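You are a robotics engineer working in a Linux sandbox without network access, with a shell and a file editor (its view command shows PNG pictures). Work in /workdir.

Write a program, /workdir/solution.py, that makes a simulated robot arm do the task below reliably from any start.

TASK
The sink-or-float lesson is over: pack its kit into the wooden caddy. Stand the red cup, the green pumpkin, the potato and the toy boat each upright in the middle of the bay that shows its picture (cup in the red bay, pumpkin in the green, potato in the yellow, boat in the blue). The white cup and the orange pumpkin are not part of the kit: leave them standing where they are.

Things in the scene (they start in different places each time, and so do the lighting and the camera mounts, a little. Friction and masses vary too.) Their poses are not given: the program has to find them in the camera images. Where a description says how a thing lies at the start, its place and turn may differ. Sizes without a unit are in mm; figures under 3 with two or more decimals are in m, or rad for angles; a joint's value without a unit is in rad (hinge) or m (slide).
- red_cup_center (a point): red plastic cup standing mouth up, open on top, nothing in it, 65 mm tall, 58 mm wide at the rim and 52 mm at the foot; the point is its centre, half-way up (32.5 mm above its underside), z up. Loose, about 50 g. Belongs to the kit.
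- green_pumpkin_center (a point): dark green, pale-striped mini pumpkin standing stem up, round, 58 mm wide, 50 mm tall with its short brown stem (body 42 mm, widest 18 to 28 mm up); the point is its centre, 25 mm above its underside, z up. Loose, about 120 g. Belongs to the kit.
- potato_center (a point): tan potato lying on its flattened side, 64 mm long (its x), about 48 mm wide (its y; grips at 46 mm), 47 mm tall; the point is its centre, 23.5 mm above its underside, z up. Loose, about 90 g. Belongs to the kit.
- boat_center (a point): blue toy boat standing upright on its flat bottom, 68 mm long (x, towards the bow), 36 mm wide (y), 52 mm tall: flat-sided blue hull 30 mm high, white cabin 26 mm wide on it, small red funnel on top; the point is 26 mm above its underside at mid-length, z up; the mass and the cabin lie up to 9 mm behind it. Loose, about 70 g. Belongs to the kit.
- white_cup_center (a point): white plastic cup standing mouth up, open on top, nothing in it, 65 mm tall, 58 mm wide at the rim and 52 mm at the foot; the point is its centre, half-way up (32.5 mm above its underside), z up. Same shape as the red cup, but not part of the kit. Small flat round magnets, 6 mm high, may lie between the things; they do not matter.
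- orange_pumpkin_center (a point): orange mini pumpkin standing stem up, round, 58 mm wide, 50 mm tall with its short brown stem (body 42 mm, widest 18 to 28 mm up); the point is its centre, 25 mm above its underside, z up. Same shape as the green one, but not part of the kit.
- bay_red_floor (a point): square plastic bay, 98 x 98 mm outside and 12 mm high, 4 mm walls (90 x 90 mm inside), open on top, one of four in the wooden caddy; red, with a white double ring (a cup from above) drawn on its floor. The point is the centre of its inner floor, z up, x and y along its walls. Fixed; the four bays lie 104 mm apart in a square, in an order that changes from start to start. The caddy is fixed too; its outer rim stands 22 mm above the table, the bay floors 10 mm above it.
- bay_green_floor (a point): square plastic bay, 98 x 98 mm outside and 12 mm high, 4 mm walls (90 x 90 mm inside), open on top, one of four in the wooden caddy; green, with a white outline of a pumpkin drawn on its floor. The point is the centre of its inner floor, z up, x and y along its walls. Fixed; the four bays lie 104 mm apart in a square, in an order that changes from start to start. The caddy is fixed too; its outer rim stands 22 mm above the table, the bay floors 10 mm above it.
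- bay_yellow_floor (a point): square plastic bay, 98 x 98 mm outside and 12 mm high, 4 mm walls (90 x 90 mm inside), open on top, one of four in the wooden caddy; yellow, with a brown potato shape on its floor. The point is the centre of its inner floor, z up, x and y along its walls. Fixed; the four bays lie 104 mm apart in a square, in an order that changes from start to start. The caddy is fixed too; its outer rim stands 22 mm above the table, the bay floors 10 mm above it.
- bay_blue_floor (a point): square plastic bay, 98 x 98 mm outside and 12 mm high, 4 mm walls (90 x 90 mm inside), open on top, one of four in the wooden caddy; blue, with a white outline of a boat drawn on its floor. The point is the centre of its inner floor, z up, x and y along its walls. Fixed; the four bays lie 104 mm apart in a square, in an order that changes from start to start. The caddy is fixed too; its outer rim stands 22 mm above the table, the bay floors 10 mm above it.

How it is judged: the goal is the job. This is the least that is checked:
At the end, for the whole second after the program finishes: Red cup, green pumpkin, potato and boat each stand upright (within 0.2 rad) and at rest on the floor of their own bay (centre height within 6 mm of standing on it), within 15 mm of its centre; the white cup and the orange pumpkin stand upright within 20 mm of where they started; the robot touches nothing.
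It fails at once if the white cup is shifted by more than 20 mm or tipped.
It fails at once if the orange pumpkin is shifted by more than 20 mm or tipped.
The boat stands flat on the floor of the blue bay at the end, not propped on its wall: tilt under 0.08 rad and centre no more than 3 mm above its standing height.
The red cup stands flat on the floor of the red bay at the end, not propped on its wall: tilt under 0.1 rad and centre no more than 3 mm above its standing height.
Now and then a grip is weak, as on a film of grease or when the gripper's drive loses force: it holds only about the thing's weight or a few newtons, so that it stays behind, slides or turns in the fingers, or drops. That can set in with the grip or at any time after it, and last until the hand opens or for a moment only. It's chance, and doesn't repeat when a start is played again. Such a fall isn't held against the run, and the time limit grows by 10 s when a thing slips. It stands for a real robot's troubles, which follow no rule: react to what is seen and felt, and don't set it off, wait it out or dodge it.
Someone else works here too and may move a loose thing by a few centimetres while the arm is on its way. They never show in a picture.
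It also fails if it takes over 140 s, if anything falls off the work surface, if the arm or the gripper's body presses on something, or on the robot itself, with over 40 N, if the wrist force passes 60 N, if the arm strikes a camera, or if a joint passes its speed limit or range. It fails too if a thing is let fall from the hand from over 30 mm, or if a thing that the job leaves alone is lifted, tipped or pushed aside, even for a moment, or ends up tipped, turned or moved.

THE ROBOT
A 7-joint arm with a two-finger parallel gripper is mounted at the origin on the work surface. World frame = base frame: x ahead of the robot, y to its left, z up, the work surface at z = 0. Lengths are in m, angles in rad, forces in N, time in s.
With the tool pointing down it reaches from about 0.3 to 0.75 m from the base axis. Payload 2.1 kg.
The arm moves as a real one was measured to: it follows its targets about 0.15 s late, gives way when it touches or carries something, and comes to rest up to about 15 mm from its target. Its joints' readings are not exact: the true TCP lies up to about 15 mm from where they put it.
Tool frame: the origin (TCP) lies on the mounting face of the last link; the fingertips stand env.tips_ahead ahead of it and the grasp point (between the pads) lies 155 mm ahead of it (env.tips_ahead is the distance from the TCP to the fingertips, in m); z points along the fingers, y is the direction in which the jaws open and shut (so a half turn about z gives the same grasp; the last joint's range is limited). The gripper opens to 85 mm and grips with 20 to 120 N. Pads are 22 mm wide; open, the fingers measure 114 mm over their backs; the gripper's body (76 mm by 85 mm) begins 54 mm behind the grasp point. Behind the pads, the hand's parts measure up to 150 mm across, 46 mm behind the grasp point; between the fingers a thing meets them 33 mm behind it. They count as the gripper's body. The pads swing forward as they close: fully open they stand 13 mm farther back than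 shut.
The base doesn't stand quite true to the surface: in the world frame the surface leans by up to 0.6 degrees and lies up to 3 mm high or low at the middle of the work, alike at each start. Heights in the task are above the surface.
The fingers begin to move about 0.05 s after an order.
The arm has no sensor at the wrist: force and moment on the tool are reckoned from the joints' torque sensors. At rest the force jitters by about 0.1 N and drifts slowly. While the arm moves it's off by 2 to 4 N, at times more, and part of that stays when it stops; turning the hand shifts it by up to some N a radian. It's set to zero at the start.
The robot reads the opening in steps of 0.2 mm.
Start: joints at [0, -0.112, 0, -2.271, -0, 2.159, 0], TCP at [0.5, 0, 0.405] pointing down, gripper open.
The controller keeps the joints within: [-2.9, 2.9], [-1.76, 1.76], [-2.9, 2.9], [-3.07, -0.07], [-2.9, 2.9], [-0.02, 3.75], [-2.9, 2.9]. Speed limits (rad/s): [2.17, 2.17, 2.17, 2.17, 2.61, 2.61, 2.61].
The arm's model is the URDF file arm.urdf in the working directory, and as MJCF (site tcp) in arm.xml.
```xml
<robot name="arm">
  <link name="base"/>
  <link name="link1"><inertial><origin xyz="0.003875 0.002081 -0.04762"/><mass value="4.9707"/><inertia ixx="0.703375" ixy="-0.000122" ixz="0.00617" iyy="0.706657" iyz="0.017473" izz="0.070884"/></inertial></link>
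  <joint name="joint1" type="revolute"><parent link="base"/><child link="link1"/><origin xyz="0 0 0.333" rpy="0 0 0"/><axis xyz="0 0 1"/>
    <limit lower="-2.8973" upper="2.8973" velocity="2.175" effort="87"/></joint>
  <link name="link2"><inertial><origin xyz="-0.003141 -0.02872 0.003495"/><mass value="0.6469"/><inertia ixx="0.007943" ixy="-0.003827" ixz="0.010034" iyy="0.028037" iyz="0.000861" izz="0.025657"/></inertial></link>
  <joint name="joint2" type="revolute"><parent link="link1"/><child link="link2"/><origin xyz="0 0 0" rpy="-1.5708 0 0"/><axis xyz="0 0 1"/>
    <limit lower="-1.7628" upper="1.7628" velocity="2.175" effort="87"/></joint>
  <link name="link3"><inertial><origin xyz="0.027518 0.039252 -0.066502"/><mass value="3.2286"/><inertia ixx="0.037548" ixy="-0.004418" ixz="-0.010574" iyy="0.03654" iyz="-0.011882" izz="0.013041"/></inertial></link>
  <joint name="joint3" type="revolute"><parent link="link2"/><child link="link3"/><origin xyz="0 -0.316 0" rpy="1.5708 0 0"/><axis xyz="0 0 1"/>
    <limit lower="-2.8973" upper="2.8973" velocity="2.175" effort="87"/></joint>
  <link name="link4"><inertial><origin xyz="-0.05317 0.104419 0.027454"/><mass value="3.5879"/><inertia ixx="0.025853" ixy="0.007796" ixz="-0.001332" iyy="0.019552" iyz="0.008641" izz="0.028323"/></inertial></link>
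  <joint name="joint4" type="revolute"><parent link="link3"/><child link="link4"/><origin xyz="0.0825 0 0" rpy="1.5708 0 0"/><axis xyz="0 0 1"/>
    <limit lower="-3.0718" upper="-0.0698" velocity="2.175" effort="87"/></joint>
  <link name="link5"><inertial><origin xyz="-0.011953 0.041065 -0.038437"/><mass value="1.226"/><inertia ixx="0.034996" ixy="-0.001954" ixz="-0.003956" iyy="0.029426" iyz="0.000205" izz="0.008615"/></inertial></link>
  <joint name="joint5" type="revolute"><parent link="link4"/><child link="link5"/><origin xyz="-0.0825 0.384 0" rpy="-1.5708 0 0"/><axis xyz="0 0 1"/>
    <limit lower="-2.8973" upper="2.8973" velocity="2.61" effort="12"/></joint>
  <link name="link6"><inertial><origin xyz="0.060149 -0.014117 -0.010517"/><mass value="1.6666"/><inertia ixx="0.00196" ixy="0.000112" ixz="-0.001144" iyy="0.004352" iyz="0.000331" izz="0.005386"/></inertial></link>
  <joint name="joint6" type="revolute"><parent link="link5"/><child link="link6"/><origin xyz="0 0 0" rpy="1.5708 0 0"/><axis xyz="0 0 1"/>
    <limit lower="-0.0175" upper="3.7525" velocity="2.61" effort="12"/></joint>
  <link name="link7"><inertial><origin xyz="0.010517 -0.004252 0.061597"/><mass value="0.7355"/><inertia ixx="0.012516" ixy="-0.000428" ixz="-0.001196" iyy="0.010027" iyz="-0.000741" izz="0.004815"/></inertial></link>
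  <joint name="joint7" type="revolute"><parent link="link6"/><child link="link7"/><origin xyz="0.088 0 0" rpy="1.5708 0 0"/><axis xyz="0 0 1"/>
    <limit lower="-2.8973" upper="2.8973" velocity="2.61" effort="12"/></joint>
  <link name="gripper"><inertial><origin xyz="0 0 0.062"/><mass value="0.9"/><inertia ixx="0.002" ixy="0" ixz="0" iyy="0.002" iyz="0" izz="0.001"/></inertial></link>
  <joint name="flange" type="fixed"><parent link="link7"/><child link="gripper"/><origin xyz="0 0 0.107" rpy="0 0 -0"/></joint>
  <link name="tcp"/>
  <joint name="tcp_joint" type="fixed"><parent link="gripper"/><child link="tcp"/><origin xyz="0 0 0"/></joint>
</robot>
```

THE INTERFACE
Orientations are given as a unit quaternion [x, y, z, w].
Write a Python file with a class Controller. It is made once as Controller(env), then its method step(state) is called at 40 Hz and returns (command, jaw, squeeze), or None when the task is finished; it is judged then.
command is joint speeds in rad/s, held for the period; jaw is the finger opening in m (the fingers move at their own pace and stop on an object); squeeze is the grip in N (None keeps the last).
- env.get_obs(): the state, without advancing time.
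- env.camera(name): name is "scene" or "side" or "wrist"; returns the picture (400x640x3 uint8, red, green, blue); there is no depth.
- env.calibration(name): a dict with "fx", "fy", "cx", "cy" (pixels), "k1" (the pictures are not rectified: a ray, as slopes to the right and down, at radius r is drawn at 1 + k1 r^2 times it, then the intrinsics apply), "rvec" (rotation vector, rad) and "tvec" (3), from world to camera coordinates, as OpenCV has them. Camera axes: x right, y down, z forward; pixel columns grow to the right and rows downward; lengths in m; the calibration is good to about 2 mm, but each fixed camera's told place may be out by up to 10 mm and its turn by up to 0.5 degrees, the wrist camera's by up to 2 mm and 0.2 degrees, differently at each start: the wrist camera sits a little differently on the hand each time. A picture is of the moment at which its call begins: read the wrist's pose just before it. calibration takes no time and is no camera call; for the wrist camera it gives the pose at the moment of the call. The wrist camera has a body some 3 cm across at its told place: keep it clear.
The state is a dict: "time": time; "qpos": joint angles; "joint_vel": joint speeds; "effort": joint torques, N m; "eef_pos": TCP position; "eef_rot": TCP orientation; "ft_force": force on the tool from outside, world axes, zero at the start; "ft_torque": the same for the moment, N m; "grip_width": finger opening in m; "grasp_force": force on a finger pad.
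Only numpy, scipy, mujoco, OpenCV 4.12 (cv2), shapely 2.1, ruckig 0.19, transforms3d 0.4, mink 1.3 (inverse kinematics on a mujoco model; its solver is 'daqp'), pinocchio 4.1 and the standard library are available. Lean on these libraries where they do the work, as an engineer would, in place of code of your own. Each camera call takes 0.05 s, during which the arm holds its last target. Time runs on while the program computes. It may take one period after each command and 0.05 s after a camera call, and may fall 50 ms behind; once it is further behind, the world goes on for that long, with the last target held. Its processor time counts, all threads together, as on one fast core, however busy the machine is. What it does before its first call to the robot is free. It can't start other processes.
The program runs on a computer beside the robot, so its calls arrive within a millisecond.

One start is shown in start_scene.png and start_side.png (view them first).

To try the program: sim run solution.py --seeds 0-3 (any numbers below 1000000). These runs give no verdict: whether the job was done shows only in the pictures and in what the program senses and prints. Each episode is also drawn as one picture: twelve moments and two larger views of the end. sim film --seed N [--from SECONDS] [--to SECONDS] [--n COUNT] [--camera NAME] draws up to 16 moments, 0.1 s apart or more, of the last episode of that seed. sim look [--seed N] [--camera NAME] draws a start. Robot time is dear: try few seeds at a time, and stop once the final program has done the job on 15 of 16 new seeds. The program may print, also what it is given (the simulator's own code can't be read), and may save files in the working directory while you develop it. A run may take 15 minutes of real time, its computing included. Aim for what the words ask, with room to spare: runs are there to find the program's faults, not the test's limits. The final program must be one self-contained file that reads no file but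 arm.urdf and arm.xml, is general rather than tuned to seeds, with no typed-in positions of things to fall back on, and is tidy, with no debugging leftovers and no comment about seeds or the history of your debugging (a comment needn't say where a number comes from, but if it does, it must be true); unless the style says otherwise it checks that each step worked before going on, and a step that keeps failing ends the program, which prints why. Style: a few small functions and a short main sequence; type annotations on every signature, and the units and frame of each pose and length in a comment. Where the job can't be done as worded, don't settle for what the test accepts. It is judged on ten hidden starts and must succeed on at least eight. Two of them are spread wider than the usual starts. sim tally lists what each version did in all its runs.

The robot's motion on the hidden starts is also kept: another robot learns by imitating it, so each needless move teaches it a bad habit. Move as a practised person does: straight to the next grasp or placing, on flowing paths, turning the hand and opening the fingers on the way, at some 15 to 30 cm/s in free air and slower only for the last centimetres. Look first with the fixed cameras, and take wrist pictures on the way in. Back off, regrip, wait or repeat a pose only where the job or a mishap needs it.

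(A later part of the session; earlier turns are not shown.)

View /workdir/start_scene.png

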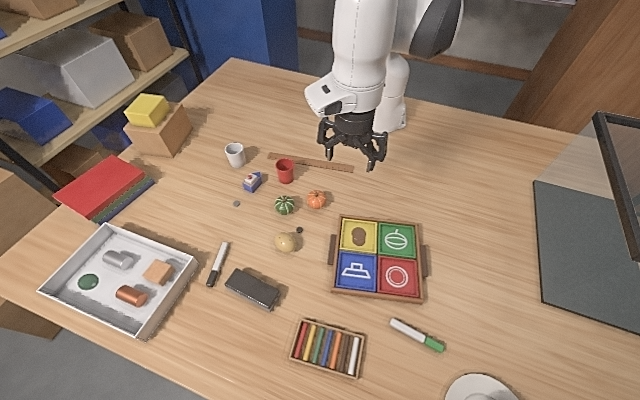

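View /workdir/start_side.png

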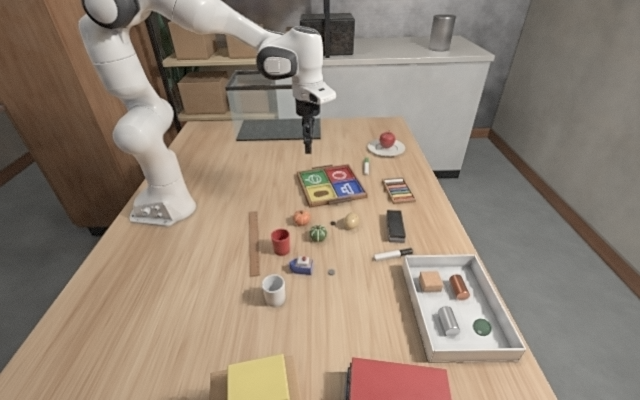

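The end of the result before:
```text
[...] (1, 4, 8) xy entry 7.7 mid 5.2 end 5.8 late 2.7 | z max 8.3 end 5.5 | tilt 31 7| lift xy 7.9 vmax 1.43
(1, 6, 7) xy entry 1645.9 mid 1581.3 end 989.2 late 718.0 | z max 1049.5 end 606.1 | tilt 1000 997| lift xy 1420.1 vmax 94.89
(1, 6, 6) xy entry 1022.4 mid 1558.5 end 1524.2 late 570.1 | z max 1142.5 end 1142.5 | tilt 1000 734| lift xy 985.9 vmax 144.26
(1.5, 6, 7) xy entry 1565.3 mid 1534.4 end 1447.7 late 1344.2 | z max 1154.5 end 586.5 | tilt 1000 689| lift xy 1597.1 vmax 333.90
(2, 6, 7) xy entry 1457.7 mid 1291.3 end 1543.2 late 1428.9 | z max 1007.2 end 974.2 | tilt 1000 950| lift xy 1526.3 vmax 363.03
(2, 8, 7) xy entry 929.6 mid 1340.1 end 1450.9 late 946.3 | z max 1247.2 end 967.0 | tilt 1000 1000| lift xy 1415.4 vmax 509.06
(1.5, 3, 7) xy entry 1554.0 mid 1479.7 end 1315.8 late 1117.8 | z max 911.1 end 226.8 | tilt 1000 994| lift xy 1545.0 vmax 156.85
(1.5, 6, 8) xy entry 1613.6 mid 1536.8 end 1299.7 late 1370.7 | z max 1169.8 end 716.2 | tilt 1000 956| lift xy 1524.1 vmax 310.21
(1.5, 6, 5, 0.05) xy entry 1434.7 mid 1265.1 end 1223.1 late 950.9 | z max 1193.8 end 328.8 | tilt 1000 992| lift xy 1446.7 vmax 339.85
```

```bash
cd /workdir; python - <<'E'
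s=open('tune.py').read()
s=s[:s.index('def run')]+'''
pp=np.exp(p);M=np.zeros((7,7))
def run(kp,ki,lag,tau=.08,fr=.9,w=.004,ma=1):
    s=Sur(p,q0);I=np.zeros(7);c=q0.copy();E=[];V=[];sg=np.zeros(7);vp=np.zeros(7)
    for i in range(len(Q)):
        e=Q[max(0,i-lag)]-s.d.qpos;I+=ki*e*.025;v=(Q[i]-Q[max(0,i-1)])*40;a=(v-vp)*40;vp=v
        d.qpos[:]=Q[i];mujoco.mj_forward(m,d);J=np.zeros((6,7));mujoco.mj_jacSite(m,d,J[:3],J[3:],0)
        K=J.T@(np.repeat(pp[14:16],3)[:,None]*J)+np.diag(pp[18]*KQ);Dm=J.T@(np.repeat(pp[16:18],3)[:,None]*J)+np.diag(pp[7:14])
        sg+=(np.sign(v)-sg)*np.minimum(abs(v)*.025/w,.35)
        Ma=np.zeros(7);mujoco.mj_mulM(m,d,Ma,a)
        n=Q[i]+I+kp*e+np.linalg.solve(K,fr*pp[:7]*sg+Dm@v+ma*Ma)-tau*v;s.adv((n-c)*40,.025);V.append((n-c)*40);c=n;x,R,_=fk(s.d.qpos);E.append(np.r_[x-X[max(0,i+1-lag)],np.hypot(*R[:2,2])])
    E=np.array(E).reshape(6,130,4)*1e3;h=np.linalg.norm(E[...,:2],axis=-1)
    return 'xy entry %.1f mid %.1f end %.1f late %.1f | z max %.1f end %.1f | tilt %.0f %.0f| lift xy %.1f vmax %.2f'%(h[:,88:95].max(),h[:,95:105].max(),h[:,110:114].max(),h[:,-1].max(),abs(E[:,100:,2]).max(),abs(E[:,112,2]).max(),E[...,3].max(),E[:,112,3].max(),h[:,:18].max(),abs(np.array(V)).max())
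for a in [(0,0,7),(0,0,7,.08,.9,.004,0),(0,0,7,.08,.9,.001,0),(0,0,7,.08,1,.001,0),(0,1,7,.08,.9,.001,0),(.3,1,7,.08,.9,.001,0),(.3,1,7,.06,.9,.001,0),(.3,2,7,.07,.9,.001,0),(.3,1,7,.07,.7,.001,0),(.3,1,7,.07,1.2,.001,0),(.3,1,6,.05,.9,.001,0),(.3,1,6,.05,.9,.001,1),(.5,1,6,.05,.9,.001,0),(.3,1,4,0,.9,.001,1)]: print(a,run(*a))
'''
open('tune2.py','w').write(s)
E
python tune2.py
```

```text
(0, 0, 7) xy entry 2.1 mid 1.9 end 2.0 late 1.4 | z max 5.9 end 1.1 | tilt 14 3| lift xy 3.2 vmax 1.37
(0, 0, 7, 0.08, 0.9, 0.004, 0) xy entry 1.8 mid 2.0 end 1.3 late 2.0 | z max 3.7 end 3.5 | tilt 13 5| lift xy 3.9 vmax 1.41
(0, 0, 7, 0.08, 0.9, 0.001, 0) xy entry 2.0 mid 1.3 end 1.3 late 2.3 | z max 3.6 end 3.5 | tilt 14 5| lift xy 3.4 vmax 1.41
(0, 0, 7, 0.08, 1, 0.001, 0) xy entry 1.1 mid 1.1 end 1.9 late 3.0 | z max 3.8 end 3.7 | tilt 13 4| lift xy 3.6 vmax 1.41
(0, 1, 7, 0.08, 0.9, 0.001, 0) xy entry 4.6 mid 3.7 end 2.5 late 3.7 | z max 5.7 end 5.5 | tilt 13 6| lift xy 4.3 vmax 1.42
(0.3, 1, 7, 0.08, 0.9, 0.001, 0) xy entry 3.3 mid 3.1 end 2.7 late 3.2 | z max 4.7 end 3.9 | tilt 12 4| lift xy 3.4 vmax 1.43
(0.3, 1, 7, 0.06, 0.9, 0.001, 0) xy entry 2.7 mid 2.2 end 1.9 late 2.2 | z max 4.2 end 2.8 | tilt 13 4| lift xy 3.2 vmax 1.41
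(0.3, 2, 7, 0.07, 0.9, 0.001, 0) xy entry 2.6 mid 1.9 end 2.9 late 3.6 | z max 5.2 end 3.6 | tilt 12 4| lift xy 3.8 vmax 1.42
(0.3, 1, 7, 0.07, 0.7, 0.001, 0) xy entry 3.8 mid 3.0 end 1.7 late 2.1 | z max 4.1 end 3.0 | tilt 16 5| lift xy 3.4 vmax 1.42
(0.3, 1, 7, 0.07, 1.2, 0.001, 0) xy entry 2.1 mid 2.1 end 2.9 late 3.3 | z max 4.4 end 4.1 | tilt 9 6| lift xy 3.5 vmax 1.41
(0.3, 1, 6, 0.05, 0.9, 0.001, 0) xy entry 3.1 mid 2.9 end 2.8 late 3.0 | z max 4.7 end 3.7 | tilt 13 4| lift xy 3.4 vmax 1.43
(0.3, 1, 6, 0.05, 0.9, 0.001, 1) xy entry 2.7 mid 2.4 end 2.3 late 1.2 | z max 4.2 end 1.1 | tilt 9 2| lift xy 3.4 vmax 1.39
(0.5, 1, 6, 0.05, 0.9, 0.001, 0) xy entry 2.9 mid 2.7 end 2.4 late 2.5 | z max 4.2 end 3.1 | tilt 13 4| lift xy 2.9 vmax 1.43
(0.3, 1, 4, 0, 0.9, 0.001, 1) xy entry 1.9 mid 1.9 end 1.5 late 0.8 | z max 1.3 end 1.1 | tilt 12 2| lift xy 3.5 vmax 1.41
```

```bash
cd /workdir; cat > p1.py <<'E'
"""Pack the sink-or-float kit into its caddy.

Lengths are in m, angles in rad, forces in N and times in s. Poses are in the world (base) frame
unless a comment says otherwise. A thing's pose is [x, y, z, yaw] of the middle of its underside;
the hand's pose is [x, y, z, yaw] of the grasp point, with the fingers pointing down.
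"""
from __future__ import annotations

import itertools
from collections import deque
from dataclasses import dataclass, field
from typing import Any, Generator, Iterable, Sequence

import cv2
import mink
import mujoco
import numpy as np
import ruckig
import shapely
from scipy import ndimage
from scipy.optimize import least_squares
from scipy.spatial.transform import Rotation

cv2.setNumThreads(1)

Array = np.ndarray
Command = tuple[Array, float, float]  # joint speeds (rad/s), finger opening (m), squeeze (N)
Steps = Generator[Command, None, Any]

PERIOD = 0.025  # s
GRASP_AHEAD = 0.155  # m, TCP to grasp point
TIPS_AHEAD = 0.0184  # m, grasp point to the tips of the shut fingers
MAX_OPENING = 0.085  # m
SQUEEZE = 40.0  # N
REACH = (0.28, 0.78)  # m from the base axis: where things are looked for
BAY_FLOOR, CADDY_RIM = 0.010, 0.022  # m above the table
BAY_CORNERS = 0.052 * np.array([(1, 1, 0), (-1, 1, 0), (-1, -1, 0), (1, -1, 0)])  # m, caddy frame
BAY_COLOURS = ("red", "green", "yellow", "blue")
MAX_TRIES = 4


class Trouble(Exception):
    """A step did not work; the message says why."""


# ---------------------------------------------------------------- shapes


def turn(yaw: float) -> Array:
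    """Rotation matrix about z."""
    c, s = np.cos(yaw), np.sin(yaw)
    return np.array([[c, -s, 0], [s, c, 0], [0, 0, 1]])


def wrap(angle: float, period: float) -> float:
    """The angle nearest zero that differs from the given one by whole periods."""
    return (angle + period / 2) % period - period / 2


def posed(shape: Array, pose: Array) -> Array:
    """World points (m) of a shape (m, own frame) that stands at pose."""
    return shape @ turn(pose[3]).T + pose[:3]


def lathe(profile: Iterable[tuple[float, float]], stretch: float = 1.0) -> Array:
    """Points (m) of a round body from (radius, height) pairs, stretched along its x."""
    t = np.linspace(0, 2 * np.pi, 24, endpoint=False)
    return np.vstack([np.c_[stretch * r * np.cos(t), r * np.sin(t), np.full_like(t, z)] for r, z in profile])


def prism(corners: Iterable[Sequence[float]], heights: Sequence[float]) -> Array:
    """Points (m) of an outline repeated at the given heights."""
    return np.array([(x, y, z) for x, y in corners for z in heights])


CUP = lathe([(0.026, 0.0), (0.029, 0.065)])
PUMPKIN = lathe([(0.015, 0.0), (0.024, 0.007), (0.029, 0.018), (0.029, 0.028), (0.024, 0.036), (0.014, 0.042)])
POTATO = lathe([(0.024 * np.cos(t), 0.0235 * (1 + np.sin(t))) for t in np.linspace(-1.2, 1.2, 9)], 64 / 48)
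HULL = prism([(-0.034, -0.018), (0.016, -0.018), (0.034, 0), (0.016, 0.018), (-0.034, 0.018)], (0, 0.030))
BAY = prism(BAY_CORNERS[:, :2] * 98 / 104, (CADDY_RIM,))


@dataclass(eq=False)
class Thing:
    """A loose thing: what is known of it beforehand and where it was last seen."""

    name: str
    colour: str
    shape: Array  # m, own frame: convex points of the part that has the colour
    height: float  # m
    width: float  # m, between the pads
    bay: str | None = None  # colour of its bay, if it belongs to the kit
    hold: tuple[float, float] = (0.0, 0.030)  # m, own frame: x and z of the grasp point
    oblong: bool = False  # gripped across its y only
    pose: Array = field(default_factory=lambda: np.zeros(4))
    packed: bool = False

    def points(self) -> Array:
        """World points (m) of its shape."""
        return posed(self.shape, self.pose)


def make_things() -> list[Thing]:
    """The six things, the easiest to recognise first."""
    return [
        Thing("red cup", "red", CUP, 0.065, 0.058, "red", (0.0, 0.052)),
        Thing("green pumpkin", "green", PUMPKIN, 0.050, 0.058, "green"),
        Thing("orange pumpkin", "orange", PUMPKIN, 0.050, 0.058),
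        Thing("boat", "blue", HULL, 0.052, 0.036, "blue", (-0.006, 0.030), True),
        Thing("potato", "tan", POTATO, 0.047, 0.046, "yellow", (0.0, 0.031), True),
        Thing("white cup", "white", CUP, 0.065, 0.058),
    ]


@dataclass
class Caddy:
    """The caddy: the pose of its middle on the table, and where each bay lies in it."""

    pose: Array
    bays: dict[str, Array]  # m, caddy frame

    def floor(self, colour: str) -> Array:
        """World position (m) of the middle of a bay's floor."""
        return posed(self.bays[colour] + (0, 0, BAY_FLOOR), self.pose)

    def rim(self, colour: str) -> Array:
        """World points (m) of a bay's top corners."""
        return posed(BAY + self.bays[colour], self.pose)

    def footprint(self) -> shapely.Geometry:
        """Its outline on the table (m), allowing for a handle on every side."""
        sizes = ((0.112, 0.112), (0.128, 0.047), (0.047, 0.128))
        boxes = [posed(np.sign(BAY_CORNERS) * (x, y, 0), self.pose)[:, :2] for x, y in sizes]
        return shapely.union_all(shapely.polygons(boxes))


# ---------------------------------------------------------------- seeing

LOG_LEVEL = np.log(np.arange(256, dtype=np.float32) + 4)
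COMPASS = np.array([(np.cos(t), np.sin(t)) for t in np.linspace(0, 2 * np.pi, 36, endpoint=False)])
CELL = 0.004  # m
GRID = np.stack(np.meshgrid(np.arange(0.1, 0.9, CELL), np.arange(-0.7, 0.7, CELL), indexing="ij"), -1)  # m, x and y
IN_REACH = (np.linalg.norm(GRID, axis=-1) > REACH[0]) & (np.linalg.norm(GRID, axis=-1) < REACH[1])


def disc(radius: float) -> Array:
    """A round kernel; the radius is in pixels."""
    size = 2 * max(1, round(radius)) + 1
    return cv2.getStructuringElement(cv2.MORPH_ELLIPSE, (size, size))


class View:
    """One picture with its calibration. Colours are log ratios, taken relative to the table's wood."""

    def __init__(self, image: Array, calibration: dict[str, Any]) -> None:
        self.cal = calibration
        self.rotation = cv2.Rodrigues(np.asarray(calibration["rvec"], float))[0]
        red, green, blue = cv2.split(cv2.LUT(cv2.GaussianBlur(image, (3, 3), 0), LOG_LEVEL))
        channels = (red - green, green - blue, green)
        rg, gb, level = (c[::5, ::5] for c in channels)
        wood = (abs(rg - 0.18) < 0.09) & (abs(gb - 0.22) < 0.11) & (level > 4.4)
        rg0, gb0, level0 = (np.median(c[wood] if wood.any() else c) for c in (rg, gb, level))
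        self.rg, self.gb, self.light = channels[0] - rg0, channels[1] - gb0, green - level0
        self.sallow = self.gb - self.rg * (gb0 / max(rg0, 0.1))  # zero for wood, lit or shaded
        self.clipped = image[..., 0] > 243
        self.hand: list[Array] = []  # world points (m) of the hand's convex parts, if they are in the way

    def project(self, points: Array) -> Array:
        """Pixels of world points (m)."""
        cal = self.cal
        seen = points @ self.rotation.T + cal["tvec"]
        slopes = seen[..., :2] / np.maximum(seen[..., 2:], 1e-3)
        slopes = slopes * (1 + cal["k1"] * np.minimum((slopes**2).sum(-1, keepdims=True), 2))
        return slopes * (cal["fx"], cal["fy"]) + (cal["cx"], cal["cy"])

    def scale(self, point: Array) -> float:
        """Pixels per metre at a world point (m)."""
        return self.cal["fx"] / max(self.rotation[2] @ point + self.cal["tvec"][2], 0.05)

    def mask(self, colour: str) -> Array:
        """The pixels that have a colour."""
        rg, gb, sallow, light = self.rg, self.gb, self.sallow, self.light
        match colour:
            case "red":
                found = (rg > 0.15) & (gb < 0.2 * rg - 0.05)
            case "orange":
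                found = (rg > 0.13) & (gb > 0.2 * rg - 0.01) & (light > -0.9)
            case "green":
                found = (rg < -0.14) & (sallow > 0.14) & (gb < 0.2 - 0.5 * (rg + 0.25))
            case "yellow":
                found = (rg > -0.18) & (sallow > 0.1) & (gb > 0.04) & (light > -0.8)
            case "tan":
                found = (rg > -0.12) & (sallow > 0.045) & (gb > np.where(self.clipped, 0.02, -0.04)) & (light > -0.9)
            case "blue":
                found = (gb < -0.27) & (rg < 0.05) & (light > -1.6)
            case "white":
                found = (rg < -0.065) & (gb < -0.08) & (gb > -0.3) & (sallow < 0.15) & (light > -0.55)
            case _:
                found = (rg < -0.065) & (gb < -0.08) | (light < -0.9)
        return found.view(np.uint8)

    def silhouettes(self, bodies: Iterable[Array], margin: float) -> Array:
        """The pixels that convex bodies (world points, m) cover, widened by a margin (m)."""
        covered = np.zeros(self.rg.shape, np.uint8)
        for points in bodies:
            hull = cv2.convexHull(self.project(points).clip(-5000, 5000).round().astype(np.int32))
            cv2.fillConvexPoly(covered, hull, 1)
            cv2.polylines(covered, [hull], True, 1, 1 + round(2 * margin * self.scale(points.mean(0))))
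        return covered

    def from_above(self, mask: Array, height: float) -> Array:
        """A mask laid on the table grid, as if all it shows were at one height (m)."""
        pixels = self.project(np.dstack([GRID, np.full(GRID.shape[:2], height)])).astype(np.float32)
        return cv2.remap(mask.astype(np.float32), pixels, None, cv2.INTER_LINEAR)


@dataclass
class Outline:
    """How far a shape reaches in a picture, in each direction in which its edge is in plain sight."""

    view: View
    shape: Array  # m, own frame
    directions: Array
    reach: Array  # pixels

    def misfit(self, pose: Array) -> Array:
        """Pixels by which the shape at a pose would reach too far."""
        return (self.view.project(posed(self.shape, pose)) @ self.directions.T).max(0) - self.reach


def trace(view: View, shape: Array, pose: Array, mask: Array, hidden: Array, search: float) -> Outline | None:
    """Outline the blob of a mask that best matches a shape expected within search (m) of a pose."""
    points = posed(shape, pose)
    expected, scale = view.project(points), view.scale(points.mean(0))
    low = np.maximum(expected.min(0) - search * scale, 0).astype(int)
    high = np.minimum(expected.max(0) + search * scale, mask.shape[::-1]).astype(int)
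    if np.any(high - low < 8):
        return None
    window = np.s_[low[1]:high[1], low[0]:high[0]]
    blobs = mask[window] & ~hidden[window]
    joined = cv2.morphologyEx(blobs, cv2.MORPH_CLOSE, disc(0.003 * scale))
    contours = cv2.findContours(joined, cv2.RETR_EXTERNAL, cv2.CHAIN_APPROX_NONE)[0]
    hull = cv2.convexHull(expected.astype(np.float32))
    area, middle = cv2.contourArea(hull), (expected.min(0) + expected.max(0)) / 2 - low

    def merit(contour: Array) -> float:
        share = cv2.contourArea(contour) / area
        astray = np.linalg.norm(contour[:, 0].mean(0) - middle) / (scale * (search + 0.02))
        return min(share, 1 / max(share, 1e-6)) / (1 + astray**2)

    best = max(contours, key=merit, default=None)
    if best is None or merit(best) < 0.08:
        return None
    blocked = cv2.dilate(hidden[window], disc(2), borderType=cv2.BORDER_CONSTANT, borderValue=1)
    edge = best[:, 0]
    along = (edge + low) @ COMPASS.T
    reach = along.max(0)
    cut = blocked[edge[:, 1], edge[:, 0]] > 0
    plain = along[cut].max(0, initial=-np.inf) < reach - 1
    return Outline(view, shape, COMPASS[plain], reach[plain]) if plain.sum() >= 5 else None


def fit(outlines: list[Outline], guess: Array, doubt: Sequence[float]) -> tuple[Array, float]:
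    """The pose that best explains outlines, and the share of their edge that it explains.

    doubt is how far [x, y, z, yaw] may be from the guess. Colour bleeding may fatten or thin all outlines alike.
    """
    doubt = np.append(doubt, 0.6)

    def residuals(step: Array) -> Array:
        change = step * doubt
        misfit = np.concatenate([o.misfit(guess + change[:4]) for o in outlines]) + change[4]
        return np.append(np.sign(misfit) * np.sqrt(np.log1p(misfit**2)), step)

    best = least_squares(residuals, np.zeros(5), method="lm", ftol=1e-3, max_nfev=90)
    return guess + (best.x * doubt)[:4], float(np.mean(abs(best.fun[:-5]) < 1.4))


def find_caddy(views: list[View]) -> Caddy:
    """Search the table for four coloured squares, in any order and at any turn."""
    filled = {}
    for colour in BAY_COLOURS:
        seen = np.mean([v.from_above(v.mask(colour), CADDY_RIM) for v in views], 0)
        filled[colour] = (cv2.blur(seen, (19, 19)) * IN_REACH)[::2, ::2]
    best_score, caddy = 1.8, None
    for yaw in np.linspace(-np.pi / 4, np.pi / 4, 12, endpoint=False):
        shifts = np.round(-(BAY_CORNERS @ turn(yaw).T)[:, :2] / (2 * CELL)).astype(int)
        moved = {c: [np.roll(filled[c], s, (0, 1)) for s in shifts] for c in BAY_COLOURS}
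        for order in itertools.permutations(BAY_COLOURS):
            score = sum(moved[c][i] for i, c in enumerate(order))
            cell = np.unravel_index(score.argmax(), score.shape)
            if score[cell] > best_score:
                best_score, caddy = score[cell], Caddy(np.r_[GRID[::2, ::2][cell], 0, yaw], dict(zip(order, BAY_CORNERS)))
    if caddy is None:
        raise Trouble("the caddy is not in sight")
    refine_caddy(views[0], caddy, [], 0.001)
    return caddy


def refine_caddy(view: View, caddy: Caddy, bodies: list[Array], z_doubt: float) -> bool:
    """Correct the caddy's pose from its bays' edges, leaving out what bodies (world points, m) hide."""
    hidden = view.silhouettes(bodies, 0.008) | view.silhouettes(view.hand, 0.002)
    traced = [trace(view, BAY + at, caddy.pose, view.mask(c), hidden, 0.03) for c, at in caddy.bays.items()]
    outlines = [o for o in traced if o]
    if sum(len(o.reach) for o in outlines) < 30:
        return False
    pose, explained = fit(outlines, caddy.pose, (0.02, 0.02, z_doubt, 0.1))
    if explained > 0.7:
        caddy.pose = pose
    return explained > 0.7


def pixels_of(view: View, thing: Thing, caddy: Caddy) -> tuple[Array, Array]:
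    """The pixels that may show a thing, and those where it could not be told from the hand or a bay."""
    mask = view.mask(thing.colour)
    if thing.colour == "tan":
        mask = cv2.morphologyEx(mask & ~cv2.dilate(view.mask("green"), disc(3)), cv2.MORPH_OPEN, disc(2))
    alike = [caddy.rim(thing.bay)] if thing.bay else []
    return mask, view.silhouettes(alike, 0.006) | view.silhouettes(view.hand, 0.002)


def find_thing(views: list[View], thing: Thing, caddy: Caddy, others: list[Thing]) -> bool:
    """Search the table for a blob of a thing's colour and size, away from the others."""
    height = {"white": 0.06, "blue": 0.018}.get(thing.colour, thing.height / 2)
    score = np.zeros(GRID.shape[:2])
    for view, weight in zip(views, (0.65, 0.35)):
        mask, hidden = pixels_of(view, thing, caddy)
        seen = view.from_above(mask & ~hidden, height)
        score += weight * (2 * cv2.blur(seen, (11, 11)) - 2 * cv2.blur(seen, (25, 25)))
    score *= IN_REACH
    for other in others:
        score[np.linalg.norm(GRID - other.pose[:2], axis=-1) < 0.045] = 0
    cell = np.unravel_index(score.argmax(), score.shape)
    thing.score = score[cell]; score[np.linalg.norm(GRID - GRID[cell], axis=-1) < 0.06] = 0; thing.second = score.max()
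    if thing.score < 0.2:
        return False
    thing.pose = np.r_[GRID[cell], caddy.pose[2], 0]
    if thing.colour != "white":
        refine_thing(views[0], thing, caddy, 0.001, True)
    return True


def refine_thing(view: View, thing: Thing, caddy: Caddy, z_doubt: float, any_yaw: bool = False) -> bool:
    """Correct a thing's pose from its outline; it may have been moved by some centimetres."""
    outline = trace(view, thing.shape, thing.pose, *pixels_of(view, thing, caddy), 0.07)
    if outline is None or len(outline.reach) < 20:
        return False
    start = fit([outline], thing.pose, (0.05, 0.05, 1e-4, 1e-3))[0]
    doubt = (0.05, 0.05, z_doubt, 1.0 if thing.oblong else 1e-3)
    fits = [fit([outline], start, doubt)]
    if thing.oblong and (any_yaw or fits[0][1] < 0.9):
        fits += [fit([outline], start + (0, 0, 0, yaw), doubt) for yaw in np.arange(1, 6) * np.pi / 3]
    pose, explained = min(fits, key=lambda f: np.log1p((outline.misfit(f[0]) - outline.misfit(f[0]).mean()) ** 2).sum())
    thing.dbg = outline, pose, explained
    if explained > 0.7:
        thing.pose = pose
    return explained > 0.7


def find_clutter(view: View, things: list[Thing], caddy: Caddy) -> shapely.Geometry:
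    """Outlines on the table (m) of grey, black or white clutter larger than a magnet."""
    known = [t.points() for t in things] + [caddy.rim(c) for c in BAY_COLOURS]
    seen = view.from_above(view.mask("grey") & ~view.silhouettes(known, 0.02), 0.01) > 0.5
    labels, _ = ndimage.label(seen & IN_REACH)
    patches = [GRID[where][labels[where] == i + 1] for i, where in enumerate(ndimage.find_objects(labels))]
    return shapely.union_all([shapely.multipoints(p).convex_hull for p in patches if len(p) > 45])


def hand_parts(state: dict[str, Any]) -> list[Array]:
    """World points (m) of convex bodies that cover the fingers and their linkages."""
    half = state["grip_width"] / 2
    tip = GRASP_AHEAD + TIPS_AHEAD - setback(state["grip_width"])
    finger = [(0.0115, half, tip), (0.0115, half + 0.011, tip), (0.0115, half, tip - 0.038), (0.014, half + 0.024, tip - 0.038)]
    linkage = [(0.018, half, tip - 0.04), (0.018, half + 0.034, tip - 0.04), (0.02, 0.075, 0.105), (0.02, 0.0, 0.105)]
    tool = Rotation.from_quat(state["eef_rot"])
    return [tool.apply([(sx * x, side * y, z) for x, y, z in part for sx in (-1, 1)]) + state["eef_pos"]
            for part in (finger, linkage) for side in (-1, 1)]


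def setback(opening: float) -> float:
    """How far (m) the pads stand behind their shut position at an opening (m)."""
    return 0.013 * (opening / MAX_OPENING) ** 3
E
cat > t1.py <<'E'
from p1 import *
import pickle,glob,time
D=[pickle.load(open(f,'rb')) for f in sorted(glob.glob('d/s_*.pkl'))]
def draw(im,v,P,c=(0,255,0),k=1):
    cv2.polylines(im,[cv2.convexHull((((v.project(P)+.5)*k-.5)*16).astype('i4'))],True,c,1,cv2.LINE_AA,4)
A=[];B=[]
np.set_printoptions(precision=1,suppress=True,linewidth=200)
for n,d in enumerate(D):
    t=time.process_time()
    vs=[View(d[c],d[c+'_cal']) for c in('scene','side')];cad=find_caddy(vs);T=make_things();t1=time.process_time()-t
    ok=[find_thing(vs,x,cad,T[:i]) for i,x in enumerate(T)];cl=find_clutter(vs[0],T,cad)
    print(n,'%.2f %.2f'%(t1,time.process_time()-t),' '.join('%s %.2f/%.2f'%(x.colour,x.score,x.second) for x in T))
    im=cv2.resize(d['scene'][...,::-1],None,fx=2,fy=2)
    for P in [x.points() for x in T]+[cad.rim(c) for c in cad.bays]:draw(im,vs[0],P,k=2)
    for g in shapely.get_parts(cl): P=shapely.get_coordinates(g);draw(im,vs[0],np.c_[P,P[:,0]*0+.01],(255,0,255),2)
    A.append(im[240:660,320:960])
    w=View(d['wrist'],d['wrist_cal']);w.hand=hand_parts(d['obs']);p=cad.pose.copy();t=time.process_time();ok=refine_caddy(w,cad,[x.points() for x in T],.01);off=cad.pose-p
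    s='   caddy %s %s %.0fms'%(ok,off*1e3,(time.process_time()-t)*1e3)
    im=d['wrist'][...,::-1].copy()
    for x in T[:5]:
        x.pose[:3]+=off[:3];p=x.pose.copy();t=time.process_time()
        if refine_thing(w,x,cad,.005): s+=' | %s %s %.0fms'%(x.colour,(x.pose-p)*[1e3,1e3,1e3,57],(time.process_time()-t)*1e3);draw(im,w,x.points())
        else: draw(im,w,x.points(),(0,0,255))
    for P in w.hand+[cad.rim(c) for c in cad.bays]:draw(im,w,P,(255,255,0))
    B.append(im);print(s)
for n,ims in(('scene',A),('wrist',B)):cv2.imwrite(f'pics/m_{n}.png',np.vstack([np.hstack(ims[i:i+3]) for i in range(0,12,3)]))
E
OMP_NUM_THREADS=1 python t1.py
```

View /workdir/pics/m_scene.png

View /workdir/pics/m_wrist.png

```text
0 0.12 0.41 red 1.10/0.65 green 1.28/0.28 orange 1.21/0.32 blue 0.55/0.09 tan 1.35/0.32 white 1.24/0.73
   caddy True [ 8.7 -8.2 -6.  36.2] 16ms | green [22.4 -4.6  2.9  0. ] 12ms | orange [10.  -2.4  0.9  0. ] 10ms | tan [24.6 -5.9  3.2  3.7] 14ms
1 0.11 0.37 red 1.05/0.15 green 1.18/0.07 orange 1.05/0.53 blue 0.64/0.07 tan 1.22/0.33 white 1.11/0.64
   caddy True [-9.2 -6.4 -4.4 24.7] 15ms | tan [18.5  1.2 -3.1 -5. ] 12ms
2 0.10 0.37 red 1.06/0.21 green 1.29/0.00 orange 0.98/0.57 blue 0.80/0.00 tan 1.25/0.31 white 1.17/0.42
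   caddy True [ 5.6 -9.5 -4.9 34.2] 14ms | red [  5.1 -10.6   1.9  -0. ] 10ms | green [ 17.8 -17.2   1.7  -0. ] 10ms | blue [ -8.4 -21.2  -4.9  22.5] 15ms
3 0.10 0.38 red 0.97/0.45 green 1.23/0.28 orange 1.13/0.33 blue 0.41/0.30 tan 1.18/0.32 white 1.23/0.60
   caddy True [-4.  -7.2 -3.6 30. ] 16ms | red [ 18.9 -11.5   0.3   0. ] 9ms | green [17.3 -6.2 -5.8  0. ] 12ms | orange [11.5 -8.6  5.2  0. ] 11ms | tan [ 8.7 -3.9 -4.5 -4.1] 13ms
4 0.11 0.36 red 1.19/0.29 green 1.23/0.25 orange 1.16/0.29 blue 0.34/0.26 tan 1.39/0.32 white 1.31/0.64
   caddy True [  9.4 -10.7  -5.4  38.1] 15ms | orange [10.4 -1.   6.  -0. ] 12ms | blue [-6.5  3.  -5.3 35.3] 18ms | tan [10.  -1.9  1.   6.2] 14ms
5 0.11 0.39 red 0.94/0.20 green 1.19/0.02 orange 1.20/0.54 blue 0.64/0.00 tan 1.27/0.33 white 1.20/0.69
   caddy True [-1.7 -0.8 -6.4 26.2] 14ms | green [ 21.  -14.1  -1.6  -0. ] 10ms | orange [ 9.5 -4.5  1.8  0. ] 9ms
6 0.12 0.38 red 1.15/0.21 green 1.24/0.00 orange 1.17/0.14 blue 0.96/0.00 tan 1.28/0.32 white 1.32/0.69
   caddy True [ -3.2 -10.1  -5.1  18.1] 17ms | red [17.2 -3.7  1.3 -0. ] 11ms | green [16.1  0.7 -3.  -0. ] 11ms | orange [ 4.9 -4.3  1.4 -0. ] 10ms
7 0.12 0.39 red 0.96/0.56 green 1.36/0.25 orange 1.13/0.30 blue 0.65/0.26 tan 1.37/0.31 white 1.19/0.65
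   caddy True [  5.4 -10.2  -3.8  42.3] 19ms | green [17.5 -9.3 -3.6  0. ] 11ms | tan [15.6 -1.4 -3.1 -3.9] 15ms
8 0.10 0.36 red 1.12/0.24 green 1.10/0.23 orange 0.90/0.57 blue 0.34/0.21 tan 1.25/0.41 white 1.22/0.76
   caddy True [-14.2  -6.8  -4.7  34.9] 19ms | red [22.3 -7.5  1.8 -0. ] 10ms | blue [  3.4 -19.4  -3.1  53.6] 36ms
9 0.10 0.35 red 1.00/0.25 green 1.26/0.31 orange 1.07/0.48 blue 0.46/0.23 tan 1.32/0.33 white 1.25/0.65
   caddy True [ 2.3 -8.2 -8.6 26.9] 15ms | green [ 21.2 -12.6   0.7  -0. ] 10ms | orange [ 7.8 -8.5  0.9  0. ] 10ms | blue [14.6 -0.9 -9.4 32.6] 14ms
10 0.11 0.38 red 1.02/0.01 green 0.86/0.40 orange 1.16/0.18 blue 0.63/0.00 tan 1.20/0.31 white 0.97/0.67
   caddy True [ -2.4 -12.6  -7.8  26.7] 16ms | green [19.8 -9.4 -0.2 -0. ] 9ms | blue [ 21.7 -24.4  -2.6 200.4] 33ms
11 0.09 0.37 red 1.08/0.07 green 1.14/0.00 orange 1.21/0.40 blue 0.84/0.00 tan 1.30/0.24 white 1.31/0.83
   caddy True [ 8.   0.7 -5.7 13. ] 16ms | red [16.2 -7.1  2.9  0. ] 10ms | orange [ 3.5 -7.   0.4  0. ] 9ms
```

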